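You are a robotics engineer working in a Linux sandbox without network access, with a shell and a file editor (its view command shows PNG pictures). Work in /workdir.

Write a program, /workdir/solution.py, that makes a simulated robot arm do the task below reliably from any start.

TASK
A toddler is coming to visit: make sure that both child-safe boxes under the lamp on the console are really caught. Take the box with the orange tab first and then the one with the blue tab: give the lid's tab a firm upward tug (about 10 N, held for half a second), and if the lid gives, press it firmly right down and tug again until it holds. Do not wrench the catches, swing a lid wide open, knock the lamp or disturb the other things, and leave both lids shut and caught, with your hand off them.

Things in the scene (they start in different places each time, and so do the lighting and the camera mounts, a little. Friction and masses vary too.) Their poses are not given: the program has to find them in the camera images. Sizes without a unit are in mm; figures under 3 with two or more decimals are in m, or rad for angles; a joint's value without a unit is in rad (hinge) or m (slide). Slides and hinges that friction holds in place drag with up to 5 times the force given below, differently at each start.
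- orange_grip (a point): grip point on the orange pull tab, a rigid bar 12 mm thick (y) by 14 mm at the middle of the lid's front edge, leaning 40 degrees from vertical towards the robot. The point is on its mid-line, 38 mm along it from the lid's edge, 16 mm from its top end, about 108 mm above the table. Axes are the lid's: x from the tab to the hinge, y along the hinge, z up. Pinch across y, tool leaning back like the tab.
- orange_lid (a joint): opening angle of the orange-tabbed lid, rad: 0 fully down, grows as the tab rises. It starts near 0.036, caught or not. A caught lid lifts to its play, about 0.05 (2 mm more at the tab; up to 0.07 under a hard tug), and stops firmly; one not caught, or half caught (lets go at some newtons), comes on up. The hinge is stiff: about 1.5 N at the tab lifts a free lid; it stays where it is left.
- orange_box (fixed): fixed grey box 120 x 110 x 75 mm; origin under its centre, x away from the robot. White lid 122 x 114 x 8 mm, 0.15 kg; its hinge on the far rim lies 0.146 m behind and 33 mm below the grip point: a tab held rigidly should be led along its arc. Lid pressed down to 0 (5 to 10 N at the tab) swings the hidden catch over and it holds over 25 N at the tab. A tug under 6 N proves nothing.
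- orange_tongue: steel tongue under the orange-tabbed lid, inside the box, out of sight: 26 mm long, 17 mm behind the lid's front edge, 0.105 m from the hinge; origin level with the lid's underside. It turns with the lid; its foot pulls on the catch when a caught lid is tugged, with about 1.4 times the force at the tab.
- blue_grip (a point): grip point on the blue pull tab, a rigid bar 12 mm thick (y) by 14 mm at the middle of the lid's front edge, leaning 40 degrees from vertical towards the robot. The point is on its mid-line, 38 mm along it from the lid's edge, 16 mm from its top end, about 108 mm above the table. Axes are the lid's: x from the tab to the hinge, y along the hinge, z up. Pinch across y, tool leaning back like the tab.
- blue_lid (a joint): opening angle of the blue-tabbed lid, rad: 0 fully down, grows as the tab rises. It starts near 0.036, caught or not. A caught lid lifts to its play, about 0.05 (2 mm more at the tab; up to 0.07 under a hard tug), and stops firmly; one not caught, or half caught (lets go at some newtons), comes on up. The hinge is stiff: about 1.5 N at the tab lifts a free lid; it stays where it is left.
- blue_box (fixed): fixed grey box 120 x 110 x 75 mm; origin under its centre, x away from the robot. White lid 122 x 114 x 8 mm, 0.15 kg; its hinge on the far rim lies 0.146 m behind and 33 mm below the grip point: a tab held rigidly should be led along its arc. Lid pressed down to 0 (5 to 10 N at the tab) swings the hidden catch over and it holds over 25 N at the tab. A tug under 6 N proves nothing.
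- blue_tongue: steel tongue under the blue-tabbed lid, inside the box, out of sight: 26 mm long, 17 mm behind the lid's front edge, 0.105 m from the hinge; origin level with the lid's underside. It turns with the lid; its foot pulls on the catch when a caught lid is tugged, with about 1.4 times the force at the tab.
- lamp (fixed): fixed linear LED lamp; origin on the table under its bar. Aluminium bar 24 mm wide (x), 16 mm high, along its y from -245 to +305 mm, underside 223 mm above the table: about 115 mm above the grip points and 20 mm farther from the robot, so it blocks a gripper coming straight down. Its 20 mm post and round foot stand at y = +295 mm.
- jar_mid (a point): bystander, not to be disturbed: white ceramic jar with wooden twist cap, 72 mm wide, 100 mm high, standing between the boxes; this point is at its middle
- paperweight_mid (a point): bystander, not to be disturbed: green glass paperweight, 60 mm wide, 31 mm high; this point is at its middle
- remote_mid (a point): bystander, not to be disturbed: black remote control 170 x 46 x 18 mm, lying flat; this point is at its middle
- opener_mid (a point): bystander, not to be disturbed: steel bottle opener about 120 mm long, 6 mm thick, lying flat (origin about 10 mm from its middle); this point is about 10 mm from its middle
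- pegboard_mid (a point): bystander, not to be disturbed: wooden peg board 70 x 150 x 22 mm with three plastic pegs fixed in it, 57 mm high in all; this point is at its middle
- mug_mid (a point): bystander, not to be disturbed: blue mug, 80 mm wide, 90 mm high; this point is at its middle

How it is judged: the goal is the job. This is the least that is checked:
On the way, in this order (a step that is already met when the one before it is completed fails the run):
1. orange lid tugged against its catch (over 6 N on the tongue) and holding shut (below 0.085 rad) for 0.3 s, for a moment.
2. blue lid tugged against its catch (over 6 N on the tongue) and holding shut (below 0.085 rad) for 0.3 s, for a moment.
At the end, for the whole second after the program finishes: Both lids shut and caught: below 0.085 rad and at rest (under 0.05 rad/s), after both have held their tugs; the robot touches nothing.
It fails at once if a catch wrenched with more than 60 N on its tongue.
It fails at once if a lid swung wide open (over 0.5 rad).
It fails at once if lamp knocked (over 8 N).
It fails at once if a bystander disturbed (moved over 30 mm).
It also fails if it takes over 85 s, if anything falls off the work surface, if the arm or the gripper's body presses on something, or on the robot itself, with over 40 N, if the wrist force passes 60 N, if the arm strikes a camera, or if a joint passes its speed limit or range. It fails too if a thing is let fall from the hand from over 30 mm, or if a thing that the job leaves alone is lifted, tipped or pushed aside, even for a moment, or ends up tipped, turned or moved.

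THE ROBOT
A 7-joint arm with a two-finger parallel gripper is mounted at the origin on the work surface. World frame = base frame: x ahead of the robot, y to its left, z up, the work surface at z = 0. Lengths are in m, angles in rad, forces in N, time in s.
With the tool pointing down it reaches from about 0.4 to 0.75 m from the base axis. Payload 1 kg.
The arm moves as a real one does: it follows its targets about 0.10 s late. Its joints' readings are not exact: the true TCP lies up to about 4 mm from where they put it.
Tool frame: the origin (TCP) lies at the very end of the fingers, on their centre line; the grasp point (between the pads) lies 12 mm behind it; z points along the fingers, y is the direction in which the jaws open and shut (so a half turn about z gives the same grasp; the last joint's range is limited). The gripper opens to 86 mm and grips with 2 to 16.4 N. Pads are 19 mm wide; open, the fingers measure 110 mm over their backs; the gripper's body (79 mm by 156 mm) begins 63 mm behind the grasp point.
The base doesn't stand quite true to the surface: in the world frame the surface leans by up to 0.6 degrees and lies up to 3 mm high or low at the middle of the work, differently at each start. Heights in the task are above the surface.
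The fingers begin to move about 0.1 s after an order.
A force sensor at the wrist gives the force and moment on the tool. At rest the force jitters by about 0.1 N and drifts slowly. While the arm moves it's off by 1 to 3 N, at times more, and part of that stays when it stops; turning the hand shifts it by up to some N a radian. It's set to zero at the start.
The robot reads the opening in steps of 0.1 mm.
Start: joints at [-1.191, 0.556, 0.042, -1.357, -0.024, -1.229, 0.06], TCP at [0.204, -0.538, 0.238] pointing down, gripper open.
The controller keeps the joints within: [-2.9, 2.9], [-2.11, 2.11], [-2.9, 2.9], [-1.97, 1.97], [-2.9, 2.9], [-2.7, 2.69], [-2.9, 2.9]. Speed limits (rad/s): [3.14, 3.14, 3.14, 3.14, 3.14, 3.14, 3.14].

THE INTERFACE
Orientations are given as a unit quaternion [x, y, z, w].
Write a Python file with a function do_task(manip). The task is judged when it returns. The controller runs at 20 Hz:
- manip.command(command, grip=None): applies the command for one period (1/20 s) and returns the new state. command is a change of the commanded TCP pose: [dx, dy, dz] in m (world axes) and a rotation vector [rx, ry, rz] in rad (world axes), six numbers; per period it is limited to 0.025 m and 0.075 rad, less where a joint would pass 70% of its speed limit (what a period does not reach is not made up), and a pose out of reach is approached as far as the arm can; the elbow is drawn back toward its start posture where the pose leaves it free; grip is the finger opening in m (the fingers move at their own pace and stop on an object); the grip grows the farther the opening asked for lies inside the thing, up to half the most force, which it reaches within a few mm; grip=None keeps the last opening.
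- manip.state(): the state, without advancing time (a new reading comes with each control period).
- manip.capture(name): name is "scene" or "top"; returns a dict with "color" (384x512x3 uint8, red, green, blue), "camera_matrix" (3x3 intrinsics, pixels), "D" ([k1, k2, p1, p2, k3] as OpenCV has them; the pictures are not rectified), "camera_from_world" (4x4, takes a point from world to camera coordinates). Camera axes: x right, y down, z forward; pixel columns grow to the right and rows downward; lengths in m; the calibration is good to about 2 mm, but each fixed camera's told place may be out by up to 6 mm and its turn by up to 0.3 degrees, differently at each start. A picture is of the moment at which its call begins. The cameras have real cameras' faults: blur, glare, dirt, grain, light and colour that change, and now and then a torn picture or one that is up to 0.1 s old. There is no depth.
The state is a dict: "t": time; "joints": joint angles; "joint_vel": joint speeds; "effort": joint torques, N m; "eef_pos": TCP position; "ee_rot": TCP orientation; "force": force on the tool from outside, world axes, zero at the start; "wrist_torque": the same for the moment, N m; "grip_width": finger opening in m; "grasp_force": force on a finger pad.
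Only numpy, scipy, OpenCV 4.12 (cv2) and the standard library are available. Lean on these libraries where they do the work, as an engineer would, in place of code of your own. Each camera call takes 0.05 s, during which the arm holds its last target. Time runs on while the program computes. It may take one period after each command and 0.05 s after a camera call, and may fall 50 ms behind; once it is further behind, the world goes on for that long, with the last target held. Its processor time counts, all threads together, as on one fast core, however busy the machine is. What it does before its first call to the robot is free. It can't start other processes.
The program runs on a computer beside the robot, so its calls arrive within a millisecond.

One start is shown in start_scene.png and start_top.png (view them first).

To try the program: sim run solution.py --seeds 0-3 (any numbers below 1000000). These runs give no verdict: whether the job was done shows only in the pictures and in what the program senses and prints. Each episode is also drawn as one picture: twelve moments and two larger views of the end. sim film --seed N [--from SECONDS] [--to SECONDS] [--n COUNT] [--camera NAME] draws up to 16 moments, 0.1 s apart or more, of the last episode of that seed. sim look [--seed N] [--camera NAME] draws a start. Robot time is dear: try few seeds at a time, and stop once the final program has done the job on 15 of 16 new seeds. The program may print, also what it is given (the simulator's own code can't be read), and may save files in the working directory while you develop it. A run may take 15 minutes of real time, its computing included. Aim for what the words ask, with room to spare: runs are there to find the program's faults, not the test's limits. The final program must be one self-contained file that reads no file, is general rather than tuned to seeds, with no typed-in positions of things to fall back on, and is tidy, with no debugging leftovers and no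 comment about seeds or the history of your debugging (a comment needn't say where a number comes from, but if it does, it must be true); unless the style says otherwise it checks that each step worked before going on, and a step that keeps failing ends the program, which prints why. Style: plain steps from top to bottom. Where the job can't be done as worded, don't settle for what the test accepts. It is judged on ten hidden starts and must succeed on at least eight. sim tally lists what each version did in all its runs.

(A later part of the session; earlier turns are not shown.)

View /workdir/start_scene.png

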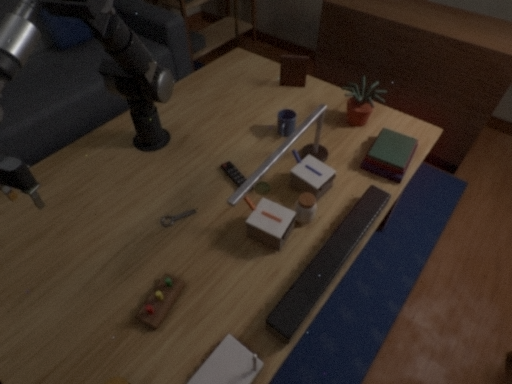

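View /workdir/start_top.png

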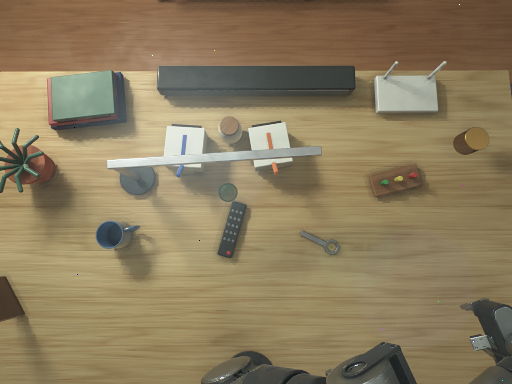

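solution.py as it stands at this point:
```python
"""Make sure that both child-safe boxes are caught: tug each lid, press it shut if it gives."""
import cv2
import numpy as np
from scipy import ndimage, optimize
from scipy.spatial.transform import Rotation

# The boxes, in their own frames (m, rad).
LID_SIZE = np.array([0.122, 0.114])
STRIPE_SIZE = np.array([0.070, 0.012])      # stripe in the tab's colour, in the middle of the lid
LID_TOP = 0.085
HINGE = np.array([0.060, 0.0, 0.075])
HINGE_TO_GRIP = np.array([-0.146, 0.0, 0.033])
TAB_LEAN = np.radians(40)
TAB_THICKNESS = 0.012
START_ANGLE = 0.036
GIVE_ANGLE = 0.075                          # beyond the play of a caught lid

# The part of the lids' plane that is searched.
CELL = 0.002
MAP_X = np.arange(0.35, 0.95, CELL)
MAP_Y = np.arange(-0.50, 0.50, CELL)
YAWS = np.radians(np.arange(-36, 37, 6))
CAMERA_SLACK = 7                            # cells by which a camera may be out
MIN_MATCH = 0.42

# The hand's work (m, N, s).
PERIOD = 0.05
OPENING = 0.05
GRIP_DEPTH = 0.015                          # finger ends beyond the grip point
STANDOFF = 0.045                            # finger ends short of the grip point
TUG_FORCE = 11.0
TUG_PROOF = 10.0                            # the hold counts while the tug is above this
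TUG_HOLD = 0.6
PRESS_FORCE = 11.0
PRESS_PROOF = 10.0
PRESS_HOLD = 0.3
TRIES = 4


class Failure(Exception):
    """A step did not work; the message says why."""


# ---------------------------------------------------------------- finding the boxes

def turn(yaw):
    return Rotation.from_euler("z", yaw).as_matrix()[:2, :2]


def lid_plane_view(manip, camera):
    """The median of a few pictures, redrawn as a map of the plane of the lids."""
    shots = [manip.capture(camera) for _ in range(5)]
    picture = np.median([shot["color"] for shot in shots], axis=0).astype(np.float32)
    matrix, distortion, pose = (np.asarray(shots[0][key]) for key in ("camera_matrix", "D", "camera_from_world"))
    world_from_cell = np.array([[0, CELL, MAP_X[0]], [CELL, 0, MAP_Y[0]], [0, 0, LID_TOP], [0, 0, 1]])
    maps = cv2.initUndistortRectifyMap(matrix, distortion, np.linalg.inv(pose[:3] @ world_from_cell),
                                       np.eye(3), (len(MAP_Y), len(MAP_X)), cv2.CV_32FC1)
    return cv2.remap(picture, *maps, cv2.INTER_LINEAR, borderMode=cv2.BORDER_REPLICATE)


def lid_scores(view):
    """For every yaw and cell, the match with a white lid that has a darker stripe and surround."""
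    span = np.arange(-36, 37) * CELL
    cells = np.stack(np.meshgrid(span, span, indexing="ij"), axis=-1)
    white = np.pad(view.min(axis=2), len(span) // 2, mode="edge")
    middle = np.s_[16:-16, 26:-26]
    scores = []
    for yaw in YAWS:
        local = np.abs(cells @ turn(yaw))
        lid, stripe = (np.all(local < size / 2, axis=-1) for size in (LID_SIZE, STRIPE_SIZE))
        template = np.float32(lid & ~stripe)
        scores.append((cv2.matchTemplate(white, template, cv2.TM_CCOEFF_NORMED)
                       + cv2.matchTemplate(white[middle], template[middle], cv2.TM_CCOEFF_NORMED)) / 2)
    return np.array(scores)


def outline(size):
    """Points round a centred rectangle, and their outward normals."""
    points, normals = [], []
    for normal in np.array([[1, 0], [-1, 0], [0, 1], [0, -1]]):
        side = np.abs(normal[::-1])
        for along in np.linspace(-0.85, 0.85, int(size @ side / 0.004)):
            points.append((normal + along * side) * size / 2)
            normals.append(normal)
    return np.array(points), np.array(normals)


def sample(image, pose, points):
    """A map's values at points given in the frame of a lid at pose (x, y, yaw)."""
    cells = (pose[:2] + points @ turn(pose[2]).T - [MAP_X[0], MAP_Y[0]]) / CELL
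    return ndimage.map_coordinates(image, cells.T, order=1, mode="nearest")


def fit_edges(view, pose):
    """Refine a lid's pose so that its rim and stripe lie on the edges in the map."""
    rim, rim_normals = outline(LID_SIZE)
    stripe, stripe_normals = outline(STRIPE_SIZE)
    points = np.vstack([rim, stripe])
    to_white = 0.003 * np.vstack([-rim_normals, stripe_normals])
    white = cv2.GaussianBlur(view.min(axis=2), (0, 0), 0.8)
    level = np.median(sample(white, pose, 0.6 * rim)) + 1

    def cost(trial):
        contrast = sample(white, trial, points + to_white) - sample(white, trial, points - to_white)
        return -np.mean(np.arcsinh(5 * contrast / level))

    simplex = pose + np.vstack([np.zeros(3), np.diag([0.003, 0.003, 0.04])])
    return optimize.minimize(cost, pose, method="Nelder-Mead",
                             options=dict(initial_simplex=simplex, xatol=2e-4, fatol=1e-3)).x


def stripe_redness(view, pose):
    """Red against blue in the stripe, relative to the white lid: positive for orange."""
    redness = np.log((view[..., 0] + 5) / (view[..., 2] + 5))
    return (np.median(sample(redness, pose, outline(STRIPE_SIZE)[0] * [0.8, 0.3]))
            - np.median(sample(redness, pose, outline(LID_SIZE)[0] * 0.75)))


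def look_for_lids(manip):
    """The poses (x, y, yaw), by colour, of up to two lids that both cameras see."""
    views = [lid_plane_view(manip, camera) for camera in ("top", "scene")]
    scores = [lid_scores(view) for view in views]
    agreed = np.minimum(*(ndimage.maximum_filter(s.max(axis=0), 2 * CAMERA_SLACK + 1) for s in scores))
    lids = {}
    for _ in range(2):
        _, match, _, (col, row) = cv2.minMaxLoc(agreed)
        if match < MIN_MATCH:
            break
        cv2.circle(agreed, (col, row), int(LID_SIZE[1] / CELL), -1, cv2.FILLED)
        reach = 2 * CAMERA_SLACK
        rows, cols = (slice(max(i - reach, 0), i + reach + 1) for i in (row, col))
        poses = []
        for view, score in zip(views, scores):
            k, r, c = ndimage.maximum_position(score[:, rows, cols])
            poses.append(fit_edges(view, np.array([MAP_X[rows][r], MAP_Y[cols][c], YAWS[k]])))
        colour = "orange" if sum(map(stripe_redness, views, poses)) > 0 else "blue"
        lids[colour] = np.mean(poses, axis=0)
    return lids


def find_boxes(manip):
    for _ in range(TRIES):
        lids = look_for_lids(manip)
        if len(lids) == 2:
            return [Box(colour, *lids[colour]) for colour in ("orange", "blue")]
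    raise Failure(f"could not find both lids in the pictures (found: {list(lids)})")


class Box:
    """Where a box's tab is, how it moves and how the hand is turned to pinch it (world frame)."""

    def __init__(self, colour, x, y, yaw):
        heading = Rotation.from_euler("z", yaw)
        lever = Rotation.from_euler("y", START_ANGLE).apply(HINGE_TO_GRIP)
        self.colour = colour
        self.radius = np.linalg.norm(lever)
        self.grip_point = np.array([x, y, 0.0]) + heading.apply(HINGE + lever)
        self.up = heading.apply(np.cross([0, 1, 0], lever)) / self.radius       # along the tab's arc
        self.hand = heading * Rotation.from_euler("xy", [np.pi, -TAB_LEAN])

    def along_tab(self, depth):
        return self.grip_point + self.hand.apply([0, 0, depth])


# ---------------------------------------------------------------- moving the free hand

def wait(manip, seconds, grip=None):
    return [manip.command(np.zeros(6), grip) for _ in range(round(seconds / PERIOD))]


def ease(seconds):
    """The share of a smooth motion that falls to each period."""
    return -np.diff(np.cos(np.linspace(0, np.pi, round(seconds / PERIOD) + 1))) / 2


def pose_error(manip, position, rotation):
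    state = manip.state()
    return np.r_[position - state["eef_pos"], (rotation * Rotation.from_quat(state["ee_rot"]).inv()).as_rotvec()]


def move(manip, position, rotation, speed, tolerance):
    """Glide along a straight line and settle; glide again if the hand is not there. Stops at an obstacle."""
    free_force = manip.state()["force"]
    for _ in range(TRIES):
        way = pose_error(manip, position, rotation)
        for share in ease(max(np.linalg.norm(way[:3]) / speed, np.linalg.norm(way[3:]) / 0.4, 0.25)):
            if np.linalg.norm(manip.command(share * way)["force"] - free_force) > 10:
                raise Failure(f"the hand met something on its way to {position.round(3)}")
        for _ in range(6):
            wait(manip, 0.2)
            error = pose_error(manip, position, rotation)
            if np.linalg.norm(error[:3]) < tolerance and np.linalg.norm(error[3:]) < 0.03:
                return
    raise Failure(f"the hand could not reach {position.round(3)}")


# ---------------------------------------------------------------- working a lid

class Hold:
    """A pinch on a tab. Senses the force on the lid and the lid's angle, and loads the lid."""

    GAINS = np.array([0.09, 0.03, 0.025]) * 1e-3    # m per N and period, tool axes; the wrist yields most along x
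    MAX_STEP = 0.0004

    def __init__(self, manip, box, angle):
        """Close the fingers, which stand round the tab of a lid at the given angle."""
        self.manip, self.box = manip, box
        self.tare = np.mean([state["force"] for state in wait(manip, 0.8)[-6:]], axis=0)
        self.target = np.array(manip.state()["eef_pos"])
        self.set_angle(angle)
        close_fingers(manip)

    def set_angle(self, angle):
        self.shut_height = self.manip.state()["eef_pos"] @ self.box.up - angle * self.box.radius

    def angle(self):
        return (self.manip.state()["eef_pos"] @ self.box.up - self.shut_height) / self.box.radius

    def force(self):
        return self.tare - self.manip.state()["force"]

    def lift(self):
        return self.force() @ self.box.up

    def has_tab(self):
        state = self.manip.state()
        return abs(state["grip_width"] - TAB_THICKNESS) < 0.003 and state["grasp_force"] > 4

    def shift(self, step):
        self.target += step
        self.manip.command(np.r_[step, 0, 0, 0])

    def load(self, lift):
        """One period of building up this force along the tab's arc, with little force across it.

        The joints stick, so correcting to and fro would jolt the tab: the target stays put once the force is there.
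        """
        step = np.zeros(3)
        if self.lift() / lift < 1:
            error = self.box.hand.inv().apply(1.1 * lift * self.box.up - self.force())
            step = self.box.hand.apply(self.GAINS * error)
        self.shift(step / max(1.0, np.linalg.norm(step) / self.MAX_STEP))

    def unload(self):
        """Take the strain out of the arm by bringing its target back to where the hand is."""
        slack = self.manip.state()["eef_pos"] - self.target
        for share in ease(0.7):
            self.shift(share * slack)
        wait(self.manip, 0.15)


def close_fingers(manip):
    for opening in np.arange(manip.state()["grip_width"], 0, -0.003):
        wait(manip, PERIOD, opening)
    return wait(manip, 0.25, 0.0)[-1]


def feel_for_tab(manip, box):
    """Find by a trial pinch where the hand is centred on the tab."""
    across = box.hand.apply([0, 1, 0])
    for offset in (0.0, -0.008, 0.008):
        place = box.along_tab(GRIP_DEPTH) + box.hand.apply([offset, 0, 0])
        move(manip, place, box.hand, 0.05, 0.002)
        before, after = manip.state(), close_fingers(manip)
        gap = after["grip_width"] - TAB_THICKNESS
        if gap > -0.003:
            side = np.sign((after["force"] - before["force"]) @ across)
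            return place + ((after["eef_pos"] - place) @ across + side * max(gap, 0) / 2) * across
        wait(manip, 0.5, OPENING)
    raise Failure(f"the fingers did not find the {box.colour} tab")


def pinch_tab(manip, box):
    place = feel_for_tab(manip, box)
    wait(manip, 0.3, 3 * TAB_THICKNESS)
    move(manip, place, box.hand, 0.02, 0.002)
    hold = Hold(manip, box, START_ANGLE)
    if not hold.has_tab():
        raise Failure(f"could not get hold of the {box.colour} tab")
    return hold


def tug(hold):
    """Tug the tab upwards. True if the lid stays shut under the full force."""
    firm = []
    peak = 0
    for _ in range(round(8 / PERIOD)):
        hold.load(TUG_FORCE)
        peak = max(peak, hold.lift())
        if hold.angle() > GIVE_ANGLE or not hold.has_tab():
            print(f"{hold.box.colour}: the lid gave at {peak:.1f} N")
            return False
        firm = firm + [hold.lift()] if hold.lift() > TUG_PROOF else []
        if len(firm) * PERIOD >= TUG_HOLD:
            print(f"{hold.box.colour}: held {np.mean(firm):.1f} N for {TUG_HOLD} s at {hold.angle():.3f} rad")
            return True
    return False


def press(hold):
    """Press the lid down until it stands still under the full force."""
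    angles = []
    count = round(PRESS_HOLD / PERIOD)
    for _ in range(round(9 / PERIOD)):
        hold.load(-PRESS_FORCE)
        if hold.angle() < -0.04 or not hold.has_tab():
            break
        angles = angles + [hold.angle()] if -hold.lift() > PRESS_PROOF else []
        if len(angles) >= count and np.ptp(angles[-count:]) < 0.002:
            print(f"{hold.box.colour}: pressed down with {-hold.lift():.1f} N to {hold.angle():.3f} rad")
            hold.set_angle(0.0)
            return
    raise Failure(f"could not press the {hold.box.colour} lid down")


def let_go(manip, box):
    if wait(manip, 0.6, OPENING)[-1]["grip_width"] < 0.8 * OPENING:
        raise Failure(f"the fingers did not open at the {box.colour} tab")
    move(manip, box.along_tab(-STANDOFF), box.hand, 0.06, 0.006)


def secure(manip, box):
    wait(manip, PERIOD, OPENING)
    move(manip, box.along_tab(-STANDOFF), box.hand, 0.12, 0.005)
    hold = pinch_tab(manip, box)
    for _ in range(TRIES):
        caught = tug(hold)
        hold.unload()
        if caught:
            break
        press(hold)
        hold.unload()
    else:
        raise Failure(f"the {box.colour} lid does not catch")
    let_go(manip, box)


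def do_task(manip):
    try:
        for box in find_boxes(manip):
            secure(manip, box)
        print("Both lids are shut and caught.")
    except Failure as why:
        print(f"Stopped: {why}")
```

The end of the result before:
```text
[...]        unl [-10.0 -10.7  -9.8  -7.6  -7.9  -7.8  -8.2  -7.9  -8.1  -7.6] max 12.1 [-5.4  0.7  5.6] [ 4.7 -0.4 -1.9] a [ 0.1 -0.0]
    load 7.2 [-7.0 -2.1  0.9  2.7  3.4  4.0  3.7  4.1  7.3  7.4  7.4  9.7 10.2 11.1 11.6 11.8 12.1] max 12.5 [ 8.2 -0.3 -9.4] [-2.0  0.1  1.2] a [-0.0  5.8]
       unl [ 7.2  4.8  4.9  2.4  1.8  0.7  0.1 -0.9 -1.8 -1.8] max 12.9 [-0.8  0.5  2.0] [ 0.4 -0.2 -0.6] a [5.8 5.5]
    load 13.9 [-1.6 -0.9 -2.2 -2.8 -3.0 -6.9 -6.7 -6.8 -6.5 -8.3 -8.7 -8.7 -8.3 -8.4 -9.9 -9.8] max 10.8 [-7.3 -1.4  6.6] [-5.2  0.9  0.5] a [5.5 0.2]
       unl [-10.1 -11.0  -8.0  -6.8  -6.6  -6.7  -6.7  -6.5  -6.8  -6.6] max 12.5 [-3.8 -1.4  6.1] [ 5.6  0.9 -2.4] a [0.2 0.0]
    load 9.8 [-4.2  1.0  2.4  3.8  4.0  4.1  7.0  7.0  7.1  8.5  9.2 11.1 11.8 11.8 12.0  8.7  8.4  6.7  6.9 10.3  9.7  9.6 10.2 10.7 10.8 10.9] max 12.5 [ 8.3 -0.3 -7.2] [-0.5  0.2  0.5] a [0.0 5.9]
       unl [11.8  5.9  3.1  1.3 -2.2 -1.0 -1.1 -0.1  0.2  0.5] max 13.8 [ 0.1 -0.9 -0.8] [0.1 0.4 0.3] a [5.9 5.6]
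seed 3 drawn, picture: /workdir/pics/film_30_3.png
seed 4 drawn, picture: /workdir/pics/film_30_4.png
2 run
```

```bash
cd /workdir; cat solution.py > e2.py; cat >> e2.py <<'E'

def do_task(manip):
    np.set_printoptions(precision=1,suppress=True,linewidth=250,floatmode='fixed')
    for box in find_boxes(manip):
      wait(manip, PERIOD, OPENING)
      move(manip, box.along_tab(-STANDOFF), box.hand, 0.12, 0.005)
      h=pinch_tab(manip,box); H=box.hand; u=box.up; Z=H.apply([0,0,1]); T=np.r_[h.target,0,0,0]
      def step(ref):
          lead=H.apply(al*H.inv().apply(ref*u-h.force()))
          st=.6*(np.r_[manip.state()['eef_pos']+lead,np.cross(Z,lead)/Lb]-T)
          st/=max(1,np.linalg.norm(st[:3])/.0015); T[:]+=st
          manip.command(st); o.append((h.lift(),np.linalg.norm(h.force()),h.angle()*100))
      def rep(t):
          O=np.array(o); print(t,O[3::4,0],'max',O[:,1].max().round(1),H.inv().apply(h.force()),H.inv().apply(T[:3]-manip.state()['eef_pos'])*1e3,'a',O[[0,-1],2]); o.clear()
      o=[]
      for Lb,al in ((.55,np.array([.7,.5,.25])*1e-3),(.35,np.array([.7,.5,.25])*1e-3)):
        for Ft in (-10.5,10.5):
            sg=np.sign(Ft); ref=9.5; n=0
            for i in range(120):
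                step(sg*ref); f=sg*h.lift()
                if i>12 and abs(o[-1][2]-o[-4][2])<.25:
                    ref+=np.clip(2.5*(abs(Ft)-f-3*sg*(o[-1][0]-o[-4][0])),-5,5)*PERIOD
                n=n+1 if f>9.7 else 0
                if n>(20 if sg>0 else 6): break
            rep('load %.1f'%ref)
            ref=0
            for i in range(30):
                step(ref)
            rep('   unl')
      let_go(manip,box)
E
sed -n '1,/maxq/p' wrap.txt >> e2.py
sim run e2.py --seeds 3,4
```

```text
seed 3: ran (68.48 s, 0.18 s of it while the program computed)
  peaks (forces smoothed over 0.04 s; joint_speed as a share of its limit): {'wrist_N': 11.69, 'joint_speed': 0.29}
  printed:
    load 18.8 [ -2.3  -5.0  -4.2  -6.1  -4.8  -6.6  -5.7  -6.7  -6.0  -7.1  -7.0  -8.3  -7.2  -7.7  -8.5  -7.7  -8.1  -7.2  -8.9  -8.6  -8.7  -9.7  -9.0 -10.2  -9.4  -9.3 -10.1  -9.5 -11.4 -10.1] max 11.7 [-7.1  0.0  7.5] [-5.4 -0.0  0.7] a [ 3.6 -0.2]
       unl [-9.7 -8.2 -7.8 -7.6 -7.5 -7.4 -6.9] max 10.2 [-4.5 -0.3  5.7] [ 3.2  0.1 -1.4] a [-0.2 -0.2]
    load 9.7 [-6.3 -1.0  2.8  3.9  3.4  3.4  8.8  7.7  9.9  9.7  9.8  9.9  9.6  9.8 11.4 11.4 11.3 11.2 11.0] max 11.8 [ 8.7 -0.3 -6.7] [-0.7  0.1  0.2] a [-0.2  5.3]
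       unl [11.1  6.5  6.2  2.6  2.8  0.9  0.2] max 11.4 [ 0.8 -1.0  0.7] [-0.6  0.5 -0.1] a [5.3 5.2]
    load 14.0 [-2.2 -3.2 -2.9 -5.8 -8.7 -8.1 -7.9 -8.0 -7.9 -7.9 -9.6 -9.7] max 10.8 [-6.4 -3.1  7.8] [-3.4  1.6  0.0] a [ 5.2 -0.2]
       unl [-7.9 -4.5 -2.1 -0.5 -1.7 -1.1 -0.8] max 10.7 [-0.5 -0.7  0.4] [ 0.6  0.4 -0.1] a [-0.2 -0.1]
    load 10.6 [ 1.1  2.7  2.7  3.7  4.0  4.2  8.8  9.0  9.3  9.0  9.0  9.2 10.5 11.1 10.1 10.2 10.5] max 11.2 [ 8.6 -0.5 -5.6] [ 0.0  0.3 -0.1] a [-0.1  5.3]
       unl [8.4 7.3 7.5 3.9 3.9 1.2 0.9] max 10.6 [ 1.6 -1.2 -0.2] [-0.8  0.5 -0.0] a [5.3 5.2]
    load 17.3 [ -1.1  -1.5  -5.8  -6.0  -6.4  -6.5  -6.4  -7.9  -7.2  -8.5  -8.1  -7.9  -7.8  -9.7  -9.6  -9.2  -9.3 -10.2 -10.6] max 11.2 [-7.7  0.1  7.4] [-4.2 -0.1  0.6] a [3.9 0.1]
       unl [-8.2 -5.9 -5.9 -5.9 -6.2 -6.2 -6.5] max 11.2 [-5.5  1.5  2.9] [ 3.9 -0.7 -0.7] a [0.1 0.2]
    load 10.3 [-3.0  2.0  2.8  3.1  9.3  8.5 10.6  9.0 11.2 10.6 10.1  9.8 10.2] max 11.9 [ 7.6  2.4 -6.6] [ 0.3 -1.1  0.2] a [0.2 5.7]
       unl [10.0  7.8  7.1  4.9  3.0  1.5  1.0] max 10.4 [ 0.4  2.7 -0.8] [-0.2 -1.4  0.2] a [5.7 5.5]
    load 21.4 [ -1.2  -0.9  -1.6  -8.5  -6.1  -8.0  -7.4  -7.4  -7.5  -7.4  -7.6  -7.8  -7.6  -7.9  -7.8  -7.8  -9.6  -9.5  -9.8  -9.6  -9.7  -9.5  -9.5  -9.9  -9.7  -9.6 -10.7 -10.7] max 11.2 [-9.8  2.2  4.7] [-5.4 -1.2  1.9] a [5.5 0.1]
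       unl [-8.8 -1.3 -1.5  0.3 -0.7 -0.4 -0.5] max 11.5 [-1.0  3.1 -0.6] [ 0.6 -1.6  0.1] a [0.1 0.3]
    load 9.0 [ 2.1  2.5  2.8  7.7  7.6  9.9 10.2 10.2  9.3  9.1 11.4 11.3 11.1 11.1 10.9] max 11.9 [ 8.0  2.6 -7.8] [-0.5 -1.4  0.6] a [0.3 5.8]
       unl [4.8 5.1 5.4 5.5 4.5 4.7 1.1] max 11.1 [ 0.9  1.5 -0.8] [-0.9 -0.8  0.1] a [5.8 5.6]
    log 1799188672679482639 maxq [1.2 0.9 0.8 2.0 2.0 1.2 2.0]
seed 4: ran (67.53 s, 0.17 s of it while the program computed)
  peaks (forces smoothed over 0.04 s; joint_speed as a share of its limit): {'wrist_N': 15.49, 'joint_speed': 0.23}
  printed:
    load 17.7 [ -2.3  -2.9  -4.4  -6.5  -7.2  -6.9  -7.1  -7.0  -7.2  -7.1  -8.3  -8.3  -8.7  -8.6  -8.6  -9.0  -8.4  -8.6  -8.9 -10.9 -10.8] max 11.4 [-7.7  2.9  7.9] [-4.7 -1.4  0.7] a [ 3.6 -0.3]
       unl [-9.9 -9.9 -8.6 -7.6 -8.2 -7.0 -8.3] max 12.4 [-6.2  2.7  5.8] [ 4.2 -1.4 -1.4] a [-0.3 -0.3]
    load 10.4 [-5.3 -6.1 -5.5 -5.9 -6.0 -6.0 -2.9  1.3  4.5  5.4  5.3  5.1 12.6 14.1 14.7 12.0 12.0] max 15.7 [ 9.3  0.4 -8.1] [-0.2 -0.2  0.4] a [-0.3  5.3]
       unl [5.9 7.4 7.2 7.1 7.1 7.1 7.2] max 12.1 [ 8.0  1.1 -1.0] [-5.6 -0.4  0.3] a [5.4 5.3]
    load 7.3 [  1.4  -1.6  -3.3  -3.6  -4.0  -3.5  -3.8  -4.1  -9.0 -10.4 -11.6] max 12.7 [-7.1  1.9 10.1] [ 0.6 -1.0 -1.4] a [ 5.3 -0.3]
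       unl [-8.0 -9.4 -9.2 -8.9 -9.6 -8.5 -8.9] max 12.4 [-4.8  1.9  8.9] [ 3.6 -0.8 -2.2] a [-0.3 -0.3]
    load 8.9 [-4.7 -6.8 -4.1 -0.4  3.2  3.9  5.2  5.3  5.1  5.3  7.9 10.7 13.0 10.7 10.2 10.5] max 14.9 [ 7.6  0.3 -7.4] [-0.2 -0.1  0.5] a [-0.3  5.4]
       unl [ 4.4  4.6  4.6  3.2  2.0 -0.4 -1.5] max 10.5 [-0.5  1.8  2.6] [ 0.1 -0.8 -0.6] a [5.4 5.1]
    load 20.7 [  1.5  -1.5  -2.2  -2.2  -2.9  -6.3  -6.2  -6.0  -6.8  -7.0  -7.4  -7.3  -7.4  -7.1  -9.1  -8.2  -8.9  -8.4  -9.0  -8.2  -9.3  -8.8  -9.8  -8.5  -9.6  -8.9  -9.9  -8.9 -10.1  -9.3] max 10.4 [-6.9  0.6  6.3] [-6.7 -0.3  1.4] a [3.7 0.0]
       unl [-9.9 -4.8 -4.3 -2.3 -2.9 -2.4 -2.1] max 10.4 [-1.3  0.6  1.7] [ 1.1 -0.1 -0.3] a [0.0 0.2]
    load 9.0 [ 0.9  2.2  2.4  3.6  3.6  3.7  5.5  8.3  7.9  8.1  9.4  9.5 11.2 11.1 12.7 12.1 12.3] max 12.7 [ 9.4  0.3 -7.2] [-1.6 -0.3  0.3] a [0.2 5.7]
       unl [7.1 6.3 5.6 5.4 5.4 4.9 3.0] max 11.7 [ 1.3 -0.9 -0.6] [-1.4  0.1  0.4] a [5.7 5.6]
    load 20.6 [ -1.5  -3.6  -3.0  -3.4  -1.9  -7.0  -7.0  -6.8  -6.8  -7.4  -7.4  -7.6  -8.3  -8.2  -8.5  -9.2  -8.8  -8.7  -9.0  -9.7  -9.5  -9.5  -9.4  -9.4  -9.7  -9.6 -10.0 -10.6 -10.8] max 11.4 [-8.1 -2.1  7.7] [-6.4  1.1  1.2] a [5.5 0.0]
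       unl [-10.2  -5.6  -5.4  -5.4  -5.2  -5.3  -5.4] max 11.0 [-3.8 -1.3  4.0] [ 2.7  0.7 -1.0] a [0.0 0.1]
    load 10.9 [-0.5  0.4  0.4  1.0  3.5  4.5  4.1  5.1  9.3 10.6 10.2 10.2 10.2  9.8] max 11.8 [ 8.0  1.6 -6.2] [ 0.6 -0.8 -0.0] a [0.1 5.7]
       unl [5.9 5.4 4.8 5.2 5.0 5.1 2.6] max 10.3 [ 2.5 -2.1  0.1] [-2.1  0.5  0.1] a [5.7 5.6]
    log 1799188672858704577 maxq [1.2 0.9 0.7 2.0 0.8 1.2 0.5]
seed 3 drawn, picture: /workdir/pics/film_32_3.png
seed 4 drawn, picture: /workdir/pics/film_32_4.png
2 run
```

```bash
cd /workdir; cat > geo.py <<'E'
import pickle,glob,numpy as np,cv2
import solution as S
from scipy.spatial.transform import Rotation as R
from scipy.optimize import least_squares
np.set_printoptions(precision=3,suppress=True,linewidth=200)
sg=(1,1,1,-1,1,-1,1)
off=np.array([[0,0,.141],[0,.047,.141],[0,.047,.227],[0,-.036,.227],[0,-.036,.176],[0,-.023,.176],[0,-.023,.155],[0,0,.155]])
def fk(q):
    r=R.identity();p=off[0].copy()
    for i,a in enumerate('zyzyzyz'): r=r*R.from_euler(a,q[i]*sg[i]); p=p+r.apply(off[i+1])
    return p,r*R.from_euler('z',np.pi)
for x in (.64,.66,.68):
  for so in (-.045,-.035,.015):
    b=S.Box('o',x,-.06,0); o=[]
    for q3 in (0,-.3,-.6,-.9,-1.2):
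        def f(z):
            q=np.insert(z,2,q3);p,r=fk(q); return np.r_[p-b.along_tab(so),(r*b.hand.inv()).as_rotvec()]
        o.append(least_squares(f,[.1,.6,-1.9,1.7,-.3,-1.6]).x[2])
    print(x,so,np.array(o))
class M:
    def __init__(s,d): s.d=d; s.i=0
    def capture(s,n): s.i+=1; return s.d[n][s.i%5]
for f in sorted(glob.glob('data/*.pkl'))[:16]:
    m=M(pickle.load(open(f,'rb'))); S.LID_TOP=.085; B=S.find_boxes(m)
    S.LID_TOP=.235; v=S.lid_plane_view(m,'top'); w=np.log((v[...,2]+3)/(v[...,0]+3)); g=np.abs(cv2.Sobel(v,-1,0,1)).sum(2)
    mid=(B[0].grip_point+B[1].grip_point)/2; ys=np.linspace(-.22,.27,80); best=(-1e9,)
    for x in mid[0]+np.arange(-.02,.06,.001):
        for a in np.arange(-.25,.25,.005):
            p=np.array([x,mid[1],a]); s=np.sqrt(S.sample(g,p,np.r_[np.c_[ys*0+.013,ys],np.c_[ys*0-.014,ys]])).mean()
            if s>best[0]: best=(s,p)
    p=best[1]; out=[]
    for b in B:
        P=np.c_[p[:2]+np.c_[ys*0-.012,ys]@S.turn(p[2]).T,ys*0+.223]; l=b.hand.inv().apply(P-b.grip_point); l=l[abs(l[:,1])<.08]
        out+=[l[:,0].min()-.0395]
    print('lamp dx %.3f yaw %.2f clearance'%(p[0]-mid[0],p[2]),np.array(out))
E
python3 geo.py
```

```text
0.64 -0.045 [-2.173 -2.104 -2.049 -2.009 -1.989]
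0.64 -0.035 [-2.168 -2.095 -2.039 -1.999 -1.979]
0.64 0.015 [-2.128 -2.041 -1.98  -1.939 -1.918]
0.66 -0.045 [-2.113 -2.046 -1.993 -1.955 -1.935]
0.66 -0.035 [-2.106 -2.037 -1.983 -1.944 -1.924]
0.66 0.015 [-2.063 -1.979 -1.921 -1.881 -1.861]
0.68 -0.045 [-2.051 -1.989 -1.937 -1.899 -1.88 ]
0.68 -0.035 [-2.043 -1.978 -1.926 -1.888 -1.868]
0.68 0.015 [-1.996 -1.916 -1.86  -1.822 -1.803]
lamp dx 0.022 yaw -0.15 clearance [0.035 0.029]
lamp dx 0.017 yaw 0.14 clearance [0.031 0.036]
lamp dx 0.017 yaw 0.03 clearance [0.025 0.039]
lamp dx 0.022 yaw -0.12 clearance [0.032 0.031]
lamp dx 0.023 yaw -0.07 clearance [0.031 0.035]
lamp dx 0.017 yaw -0.13 clearance [0.027 0.036]
lamp dx 0.016 yaw 0.08 clearance [0.028 0.034]
lamp dx 0.014 yaw -0.03 clearance [0.028 0.028]
lamp dx 0.025 yaw 0.08 clearance [0.031 0.036]
lamp dx 0.017 yaw -0.08 clearance [0.027 0.034]
lamp dx 0.018 yaw -0.11 clearance [0.029 0.033]
lamp dx 0.015 yaw -0.14 clearance [0.031 0.028]
lamp dx 0.012 yaw -0.10 clearance [0.021 0.034]
lamp dx 0.020 yaw -0.07 clearance [0.023 0.038]
lamp dx 0.017 yaw 0.11 clearance [0.031 0.027]
lamp dx 0.016 yaw -0.13 clearance [0.03  0.029]
```

```bash
cd /workdir; python3 - <<'E'
s=open('solution.py').read()
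a=s.index("TUG_FORCE = "); b=s.index("TRIES = 4")
s=s[:a]+'''ROOM = 0.008                                # position tolerance away from the tabs
FINE = 0.002                                # position tolerance at a tab
TUG_FORCE = 11.0
TUG_HOLD = 0.6
PRESS_FORCE = 11.0
HARD_PRESS_FORCE = 14.0                     # for a lid that stops short of DOWN_ANGLE
PRESS_HOLD = 0.3
FORCE_BAND = 1.0                            # a force counts as reached this far below its goal
'''+s[b:]
s=s.replace('''GIVE_ANGLE = 0.075''','''DOWN_ANGLE = 0.010
GIVE_ANGLE = 0.075''')
s=s.replace('''        self.hand = heading * Rotation.from_euler("xy", [np.pi, -TAB_LEAN])

    def along_tab(self, depth):
        return self.grip_point + self.hand.apply([0, 0, depth])
''','''        # Close to the base the elbow cannot fold enough for the hand to lean as far as the tab.
        lean = TAB_LEAN - np.interp(self.grip_point[0], [0.55, 0.58], [0.09, 0.0])
        self.hand = heading * Rotation.from_euler("xy", [np.pi, -lean])
        self.standoff = self.grip_point - self.hand.apply([0, 0, STANDOFF])
''')
a=s.index('class Hold:')
s=s[:a]+'''class Hold:
    """A pinch on a tab. Senses the force on the lid and the lid's angle, and controls the force."""

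    LEAD = np.array([0.7, 0.5, 0.25]) * 1e-3    # m of target ahead of the hand per N wanting, tool axes
    BEND_LENGTH = 0.45                          # the loaded arm bends about a point this far behind the TCP
    MAX_STEP = 0.0015

    def __init__(self, manip, box):
        """Close the fingers, which stand round the tab."""
        self.manip, self.box = manip, box
        self.tare = np.mean([state["force"] for state in wait(manip, 0.8)[-6:]], axis=0)
        self.target = np.r_[manip.state()["eef_pos"], 0, 0, 0]
        self.set_angle(START_ANGLE)
        close_fingers(manip)

    def set_angle(self, angle):
        self.shut_height = self.manip.state()["eef_pos"] @ self.box.up - angle * self.box.radius

    def angle(self):
        return (self.manip.state()["eef_pos"] @ self.box.up - self.shut_height) / self.box.radius

    def force(self):
        return self.tare - self.manip.state()["force"]

    def lift(self):
        return self.force() @ self.box.up

    def steer(self, lift):
        """One period towards this force along the tab's arc and none across it, so the hand follows the arc."""
        state = self.manip.state()
        if abs(state["grip_width"] - TAB_THICKNESS) > 0.003:
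            raise Failure(f"the {self.box.colour} tab is not between the fingers")
        hand = self.box.hand
        lead = self.LEAD * hand.inv().apply(lift * self.box.up - self.force())
        bend = np.cross([0, 0, 1], lead) / self.BEND_LENGTH
        step = 0.6 * (np.r_[state["eef_pos"] + hand.apply(lead), hand.apply(bend)] - self.target)
        step /= max(1.0, np.linalg.norm(step[:3]) / self.MAX_STEP)
        self.target += step
        self.manip.command(step)

    def load(self, goal, start, seconds):
        """Bring the lift to the goal, yielding the lifts and angles so far after every period.

        The lift asked for begins at start and is trimmed only while the lid stands still,
        so that a moving lid meets its catch gently.
        """
        asked, lifts, angles = start, [], []
        for _ in range(periods(seconds)):
            self.steer(asked)
            lifts.append(self.lift())
            angles.append(self.angle())
            if len(lifts) > periods(0.5) and abs(angles[-1] - angles[-4]) < 0.0025:
                expected = lifts[-1] + 3 * (lifts[-1] - lifts[-4])
                asked += np.clip(2.5 * (goal - expected), -6, 6) * PERIOD
            yield lifts, angles


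def close_fingers(manip):
    for opening in np.arange(manip.state()["grip_width"], 0, -0.003):
        wait(manip, PERIOD, opening)
    return wait(manip, 0.25, 0.0)[-1]


def feel_for_tab(manip, box):
    """Find by a trial pinch where the hand is centred on the tab."""
    across = box.hand.apply([0, 1, 0])
    for offset in (0.0, -0.008, 0.008):
        place = box.grip_point + box.hand.apply([offset, 0, GRIP_DEPTH])
        move(manip, place, box.hand, 0.05, FINE)
        before, after = manip.state(), close_fingers(manip)
        gap = after["grip_width"] - TAB_THICKNESS
        if gap > -0.003:
            side = np.sign((after["force"] - before["force"]) @ across)
            return place + ((after["eef_pos"] - place) @ across + side * max(gap, 0) / 2) * across
        wait(manip, 0.5, OPENING)
    raise Failure(f"the fingers did not find the {box.colour} tab")


def pinch_tab(manip, box):
    place = feel_for_tab(manip, box)
    wait(manip, 0.7, 3 * TAB_THICKNESS)
    move(manip, place, box.hand, 0.02, FINE)
    return Hold(manip, box)


def tug(hold):
    """Tug the tab upwards. True if the lid stays shut under the full force, False if it gives."""
    count = periods(TUG_HOLD)
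    for lifts, angles in hold.load(TUG_FORCE, 0.8 * TUG_FORCE, 10):
        if angles[-1] > GIVE_ANGLE:
            print(f"{hold.box.colour}: the lid gave at {max(lifts):.1f} N")
            return False
        if len(lifts) >= count and min(lifts[-count:]) > TUG_FORCE - FORCE_BAND:
            print(f"{hold.box.colour}: held {np.mean(lifts[-count:]):.1f} N for {TUG_HOLD} s at {angles[-1]:.3f} rad")
            return True
    raise Failure(f"could not keep up a firm tug on the {hold.box.colour} tab")


def press(hold):
    """Press the lid down until it stands still under the full force; harder if it stops short."""
    count = periods(PRESS_HOLD)
    for force in (PRESS_FORCE, HARD_PRESS_FORCE):
        for lifts, angles in hold.load(-force, -force, 8):
            pressed = -np.mean(lifts[-count:])
            if len(lifts) >= count and pressed > force - FORCE_BAND and np.ptp(angles[-count:]) < 0.002:
                break
        print(f"{hold.box.colour}: pressed with {pressed:.1f} N down to {hold.angle():.3f} rad")
        if hold.angle() < DOWN_ANGLE:
            break
    if pressed < PRESS_FORCE - 2 * FORCE_BAND or hold.angle() > START_ANGLE:
        raise Failure(f"could not press the {hold.box.colour} lid down")
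    hold.set_angle(0.0)


def let_go(manip, hold):
    """Ease off so that the arm does not spring away, open the fingers and draw back."""
    for _ in hold.load(0.0, 0.0, 4):
        if np.linalg.norm(hold.force()) < 3:
            break
    if wait(manip, 0.7, OPENING)[-1]["grip_width"] < 0.8 * OPENING:
        raise Failure(f"the fingers did not open at the {hold.box.colour} tab")
    move(manip, hold.box.standoff, hold.box.hand, 0.06, ROOM)


# ---------------------------------------------------------------- the task

def enter_row(manip, boxes):
    """Come down and turn the hand beside the lamp, then slide in below it to the nearer box."""
    here = wait(manip, PERIOD, OPENING)[-1]["eef_pos"]
    near, far = sorted(boxes, key=lambda box: np.linalg.norm(box.standoff - here))
    beside = near.standoff + 0.8 * (near.standoff - far.standoff) - [0.06, 0, 0]
    move(manip, beside, near.hand, 0.15, ROOM)
    move(manip, near.standoff, near.hand, 0.10, ROOM)


def secure(manip, box):
    move(manip, box.standoff, box.hand, 0.10, ROOM)
    hold = pinch_tab(manip, box)
    caught = tug(hold)
    for _ in range(TRIES):
        if caught:
            break
        press(hold)
        caught = tug(hold)
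    let_go(manip, hold)
    if not caught:
        raise Failure(f"the {box.colour} lid still gives after {TRIES} presses")


def do_task(manip):
    try:
        orange, blue = find_boxes(manip)
        enter_row(manip, [orange, blue])
        secure(manip, orange)
        secure(manip, blue)
        print("Both lids are shut and caught.")
    except Failure as why:
        print(f"Stopped: {why}")
'''
s=s.replace('''def wait(''','''def periods(seconds):
    return round(seconds / PERIOD)


def wait(''').replace("range(round(seconds / PERIOD))","range(periods(seconds))").replace("round(seconds / PERIOD) + 1","periods(seconds) + 1")
open('solution.py','w').write(s)
w=open('wrap.txt').read()
w=w.replace("if ph in('tug','press','unload','sliptest')","if ph in('tug','press','let_go','sliptest')").replace("round(2))","round(2),'moveF %.1f'%max(np.linalg.norm(l['force']) for l in m.log if l['ph']=='move'))").replace("F[0].round(1),F[-1].round(1))","F[-1].round(1),(g[0]['h'][3]*1e3).round(1))")
open('wrap.txt','w').write(w)
open('slip.txt','w').write('''
_lg=let_go
def sliptest(h):
    a0=h.angle(); pk=0; pn=0
    for i in range(100):
        h.steer(10+i*.15); pk=max(pk,h.lift()); pn=max(pn,np.linalg.norm(h.force()))
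        if h.angle()>a0+.015: break
    print('   overpull: peak lift %.1f |F| %.1f, then lift %.1f, da %.3f'%(pk,pn,h.lift(),h.angle()-a0))
def let_go(m,h): sliptest(h); _lg(m,h)
''')
E
cat solution.py slip.txt wrap.txt > dev.py; sim run dev.py --seeds 2,4-8
```

```text
seed 2: ran (46.93 s, 0.18 s of it while the program computed)
  peaks (forces smoothed over 0.04 s; joint_speed as a share of its limit): {'wrist_N': 16.0, 'joint_speed': 0.51}
  printed:
    orange: the lid gave at 9.7 N
    orange: pressed with 10.1 N down to -0.002 rad
    orange: held 11.4 N for 0.6 s at 0.056 rad
       overpull: peak lift 17.2 |F| 17.3, then lift 13.7, da 0.016
    blue: held 11.0 N for 0.6 s at 0.051 rad
       overpull: peak lift 15.3 |F| 15.3, then lift 14.0, da 0.016
    Both lids are shut and caught.
    log 1799188757104209774 maxq [1.19 0.94 0.93 1.97 1.97 1.23 1.85] moveF 3.4
      tug    t=13.6 +1.8 a 0.035>0.084 max 0.084 lift 0.3..9.7 |F|max 10.1 [4.8 1.  2. ] [-0.2  3.8 15. ]
      press  t=15.4 +3.5 a 0.099>-0.002 max 0.106 lift -10.6..2.1 |F|max 11.0 [-7.2 -0.1  7.3] [ 7.9  3.9 10. ]
      tug    t=18.8 +2.2 a 0.000>0.056 max 0.056 lift -9.5..13.3 |F|max 14.9 [ 9.6 -0.1 -7.5] [-4.7  3.7 18.2]
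      sliptest t=21.1 +3.1 a 0.056>0.072 max 0.072 lift 10.1..17.2 |F|max 17.3 [12.2  0.1 -6.4] [ 2.2  3.8 13.5]
      let_go t=24.2 +2.3 a 0.075>0.058 max 0.083 lift -0.8..14.4 |F|max 14.4 [ 0.  -0.   0.1] [ 4.9  3.8 12.4]
      tug    t=36.2 +2.5 a 0.035>0.051 max 0.051 lift -0.2..12.7 |F|max 12.8 [ 9.4  1.  -5.1] [-0.2  5.9 15. ]
      sliptest t=38.7 +3.7 a 0.051>0.067 max 0.067 lift 10.6..15.3 |F|max 15.3 [11.9  0.1 -7.4] [ 1.8  5.9 13.6]
      let_go t=42.4 +2.1 a 0.074>0.058 max 0.082 lift -0.7..13.9 |F|max 14.7 [-0.2  0.3  0.5] [ 5.   5.9 12.2]
seed 4: ran (45.13 s, 0.17 s of it while the program computed)
  peaks (forces smoothed over 0.04 s; joint_speed as a share of its limit): {'wrist_N': 17.27, 'joint_speed': 0.42}
  printed:
    orange: the lid gave at 5.9 N
    orange: pressed with 13.8 N down to -0.007 rad
    orange: held 13.9 N for 0.6 s at 0.065 rad
       overpull: peak lift 12.1 |F| 12.6, then lift 11.9, da 0.000
    blue: held 11.0 N for 0.6 s at 0.054 rad
       overpull: peak lift 17.5 |F| 17.7, then lift 15.9, da 0.015
    Both lids are shut and caught.
    log 1799188756590806267 maxq [1.19 0.89 0.7  1.97 1.45 1.23 1.64] moveF 2.9
      tug    t=12.0 +1.7 a 0.036>0.077 max 0.077 lift -0.0..5.9 |F|max 6.2 [ 5.6 -0.1 -2.1] [ 1.1  0.3 14.5]
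      press  t=13.7 +2.0 a 0.082>-0.007 max 0.103 lift -14.3..6.1 |F|max 15.5 [-8.4  0.8 10.6] [ 6.9  0.3 10.8]
      tug    t=15.6 +3.0 a 0.000>0.065 max 0.065 lift -12.2..15.0 |F|max 16.0 [ 9.9 -2.  -8.7] [-4.1  0.3 18.2]
      sliptest t=18.6 +5.0 a 0.065>0.065 max 0.065 lift 7.7..12.1 |F|max 12.6 [11.9 -0.9 -3.7] [ 3.8  0.2 12.6]
      let_go t=23.6 +1.7 a 0.065>0.050 max 0.076 lift -0.5..14.1 |F|max 14.6 [-0.3  0.  -0.2] [ 3.8  0.2 12.6]
      tug    t=34.3 +2.5 a 0.039>0.054 max 0.054 lift 0.5..11.3 |F|max 11.3 [ 9.1  0.1 -6.5] [ 0.3  2.5 15.2]
      sliptest t=36.8 +3.8 a 0.054>0.069 max 0.069 lift 11.1..17.5 |F|max 17.7 [13.2  0.4 -8.9] [ 2.2  2.5 13.9]
      let_go t=40.6 +2.1 a 0.077>0.048 max 0.082 lift -0.8..16.1 |F|max 16.5 [-0.6  0.1  0. ] [ 5.5  2.5 12.4]
seed 5: ran (57.62 s, 0.17 s of it while the program computed)
  peaks (forces smoothed over 0.04 s; joint_speed as a share of its limit): {'wrist_N': 15.65, 'joint_speed': 0.59}
  printed:
    orange: held 10.8 N for 0.6 s at 0.052 rad
       overpull: peak lift 15.5 |F| 15.5, then lift 13.4, da 0.021
    blue: the lid gave at 12.1 N
    blue: pressed with 10.3 N down to 0.004 rad
    blue: held 13.2 N for 0.6 s at 0.065 rad
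       overpull: peak lift 14.1 |F| 14.6, then lift 12.9, da 0.000
    Both lids are shut and caught.
    log 1799188764197379827 maxq [1.19 1.   0.92 1.97 1.65 1.23 1.8 ] moveF 3.3
      tug    t=16.1 +3.0 a 0.036>0.052 max 0.052 lift 0.1..12.1 |F|max 12.1 [ 9.7  0.9 -7.1] [-0.1  0.4 15. ]
      sliptest t=19.1 +3.0 a 0.052>0.073 max 0.073 lift 10.4..15.5 |F|max 15.5 [11.5 -0.6 -7. ] [ 1.9  0.4 13.6]
      let_go t=22.1 +2.0 a 0.081>0.057 max 0.084 lift -0.6..15.1 |F|max 15.2 [-0.4 -0.6  0.3] [ 6.   0.4 12. ]
      tug    t=34.9 +5.8 a 0.040>0.082 max 0.082 lift 0.7..12.1 |F|max 13.8 [ 9.   0.9 10.4] [ 0.3 -1.5 14.9]
      press  t=40.7 +4.9 a 0.090>0.004 max 0.109 lift -12.1..2.7 |F|max 14.2 [-5.6  1.  12.1] [ 6.8 -1.3 11.3]
      tug    t=45.6 +2.6 a 0.000>0.065 max 0.065 lift -11.8..14.1 |F|max 14.6 [10.1 -1.4 -8. ] [-3.8 -1.4 18.4]
      sliptest t=48.2 +5.0 a 0.065>0.065 max 0.065 lift 8.5..14.1 |F|max 14.6 [13.3 -1.2 -3.6] [ 4.2 -1.4 12.9]
      let_go t=53.2 +2.1 a 0.065>0.054 max 0.071 lift -0.5..15.9 |F|max 16.0 [ 0.3 -0.2  0.1] [ 4.2 -1.4 12.9]
seed 6: ran (52.33 s, 0.17 s of it while the program computed)
  peaks (forces smoothed over 0.04 s; joint_speed as a share of its limit): {'wrist_N': 17.75, 'joint_speed': 0.23}
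  printed:
    orange: the lid gave at 8.3 N
    orange: pressed with 10.0 N down to 0.000 rad
    orange: held 12.2 N for 0.6 s at 0.056 rad
       overpull: peak lift 17.5 |F| 17.5, then lift 15.4, da 0.016
    blue: the lid gave at 7.6 N
    blue: pressed with 10.1 N down to -0.003 rad
    blue: held 11.2 N for 0.6 s at 0.056 rad
       overpull: peak lift 17.8 |F| 17.8, then lift 16.4, da 0.017
    Both lids are shut and caught.
    log 1799188762112621276 maxq [1.28 0.71 0.58 1.96 1.8  1.23 1.87] moveF 2.8
      tug    t=15.5 +1.6 a 0.037>0.076 max 0.076 lift 0.2..8.3 |F|max 8.4 [ 6.2 -0.3  0.5] [-0.3  1.5 15.3]
      press  t=17.0 +3.2 a 0.083>0.000 max 0.088 lift -10.6..5.1 |F|max 10.9 [-9.7  0.1  3. ] [ 5.6  1.5 11.5]
      tug    t=20.2 +2.4 a 0.000>0.056 max 0.056 lift -10.0..13.3 |F|max 13.4 [10.  -0.4 -7.7] [-4.8  1.5 18.4]
      sliptest t=22.5 +3.0 a 0.056>0.072 max 0.072 lift 9.5..17.5 |F|max 17.5 [12.9 -0.8 -8.4] [ 2.2  1.4 13.7]
      let_go t=25.5 +1.9 a 0.078>0.063 max 0.079 lift -0.6..15.9 |F|max 15.9 [ 0.3 -0.4 -0. ] [ 5.1  1.4 12.3]
      tug    t=36.9 +1.4 a 0.036>0.076 max 0.076 lift 0.2..7.6 |F|max 7.7 [ 5.2  0.4 -1. ] [ 0.   0.3 15. ]
      press  t=38.3 +3.0 a 0.082>-0.003 max 0.085 lift -10.6..4.4 |F|max 10.8 [-7.7  0.8  6.6] [ 5.7  0.4 11.3]
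      tug    t=41.2 +3.6 a -0.000>0.056 max 0.056 lift -11.3..12.4 |F|max 12.9 [10.4 -0.1 -6.7] [-4.7  0.2 18.4]
      sliptest t=44.8 +3.5 a 0.056>0.073 max 0.073 lift 10.6..17.8 |F|max 17.8 [13.1 -0.3 -9.9] [ 2.2  0.3 13.6]
      let_go t=48.2 +1.7 a 0.077>0.061 max 0.080 lift -0.5..15.7 |F|max 16.4 [ 0.   0.1 -0. ] [ 5.   0.3 12.1]
seed 7: ran (53.64 s, 0.19 s of it while the program computed)
  peaks (forces smoothed over 0.04 s; joint_speed as a share of its limit): {'wrist_N': 16.87, 'joint_speed': 0.49}
  printed:
    orange: the lid gave at 3.1 N
    orange: pressed with 10.1 N down to -0.001 rad
    orange: held 11.2 N for 0.6 s at 0.058 rad
       overpull: peak lift 17.5 |F| 17.5, then lift 16.1, da 0.017
    blue: the lid gave at 6.3 N
    blue: pressed with 10.1 N down to -0.002 rad
    blue: held 11.9 N for 0.6 s at 0.057 rad
       overpull: peak lift 17.6 |F| 17.7, then lift 15.0, da 0.015
    Both lids are shut and caught.
    log 1799188782744896594 maxq [1.19 0.98 0.91 1.96 1.83 1.23 1.92] moveF 4.0
      tug    t=12.8 +1.1 a 0.036>0.081 max 0.081 lift 0.4..3.1 |F|max 4.4 [3.3 0.8 0.7] [-0.1  1.8 15. ]
      press  t=13.8 +3.4 a 0.089>-0.001 max 0.094 lift -11.2..2.9 |F|max 11.4 [-7.8 -0.8  5.3] [ 6.6  1.9 10.7]
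      tug    t=17.2 +2.9 a 0.000>0.058 max 0.058 lift -9.2..12.0 |F|max 12.1 [ 9.1 -0.1 -5.2] [-4.5  1.7 18.2]
      sliptest t=20.0 +3.1 a 0.058>0.074 max 0.074 lift 10.0..17.5 |F|max 17.5 [13.7  0.5 -8.5] [ 2.5  1.8 13.3]
      let_go t=23.1 +1.9 a 0.078>0.062 max 0.080 lift -0.4..16.0 |F|max 16.0 [-0.1 -0.2  0.4] [ 5.4  1.9 11.9]
      tug    t=36.2 +1.4 a 0.036>0.077 max 0.077 lift 0.5..6.3 |F|max 6.8 [ 5.3  0.9 -0.8] [ 0.3  3.9 15.2]
      press  t=37.6 +2.5 a 0.081>-0.002 max 0.090 lift -10.9..4.8 |F|max 11.5 [-7.2 -1.8  8.7] [ 5.9  3.9 11.5]
      tug    t=40.0 +2.4 a -0.000>0.057 max 0.057 lift -11.8..13.4 |F|max 13.9 [ 9.5  1.9 -7.2] [-4.2  3.7 18.6]
      sliptest t=42.4 +4.0 a 0.057>0.072 max 0.072 lift 10.0..17.6 |F|max 17.7 [14.   0.7 -6.2] [ 2.8  3.9 13.6]
      let_go t=46.5 +4.7 a 0.072>-0.016 max 0.110 lift -3.1..16.2 |F|max 16.5 [-0.5 -0.  -0.1] [ 4.9  3.9 12.7]
seed 8: ran (47.09 s, 0.19 s of it while the program computed)
  peaks (forces smoothed over 0.04 s; joint_speed as a share of its limit): {'wrist_N': 15.49, 'joint_speed': 0.69}
  printed:
    orange: the lid gave at 4.9 N
    orange: pressed with 11.3 N down to -0.006 rad
    orange: held 13.5 N for 0.6 s at 0.067 rad
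       overpull: peak lift 15.2 |F| 15.2, then lift 13.1, da 0.016
    blue: held 11.0 N for 0.6 s at 0.054 rad
       overpull: peak lift 15.2 |F| 15.2, then lift 14.4, da 0.017
    Both lids are shut and caught.
    log 1799188780466749364 maxq [1.19 0.77 0.67 1.97 1.83 1.23 1.88] moveF 3.5
      tug    t=15.1 +1.6 a 0.032>0.077 max 0.077 lift 0.1..4.9 |F|max 5.3 [ 4.3  0.2 -2.2] [-1.  -5.4 15.7]
      press  t=16.7 +2.0 a 0.081>-0.006 max 0.087 lift -11.9..4.3 |F|max 12.4 [-7.6  0.4  9.4] [ 5.1 -5.5 11.7]
      tug    t=18.7 +3.1 a 0.000>0.067 max 0.067 lift -11.8..15.4 |F|max 16.2 [ 9.8 -0.9 -9.6] [-5.6 -5.4 19. ]
      sliptest t=21.8 +3.6 a 0.066>0.083 max 0.083 lift 10.8..15.2 |F|max 15.2 [10.8  0.6 -7.5] [ 2.4 -5.4 13.1]
      let_go t=25.3 +1.9 a 0.089>0.076 max 0.108 lift -1.3..14.6 |F|max 15.5 [-0.3 -0.6 -0.2] [ 5.5 -5.4 11.7]
      tug    t=37.8 +2.2 a 0.034>0.054 max 0.054 lift 0.5..11.4 |F|max 11.5 [ 8.7 -0.2 -6.5] [-0.6 -4.6 15. ]
      sliptest t=40.0 +2.6 a 0.054>0.071 max 0.071 lift 10.5..15.2 |F|max 15.2 [12.4 -0.3 -7.4] [ 1.9 -4.6 13.3]
      let_go t=42.6 +2.1 a 0.077>0.051 max 0.078 lift -1.3..14.3 |F|max 14.4 [-0.5  0.4  0. ] [ 5.1 -4.6 12. ]
seed 2 drawn, picture: /workdir/pics/film_38_2.png
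seed 4 drawn, picture: /workdir/pics/film_38_4.png
seed 5 drawn, picture: /workdir/pics/film_38_5.png
seed 6 drawn, picture: /workdir/pics/film_38_6.png
seed 7 drawn, picture: /workdir/pics/film_38_7.png
seed 8 drawn, picture: /workdir/pics/film_38_8.png
6 run
```

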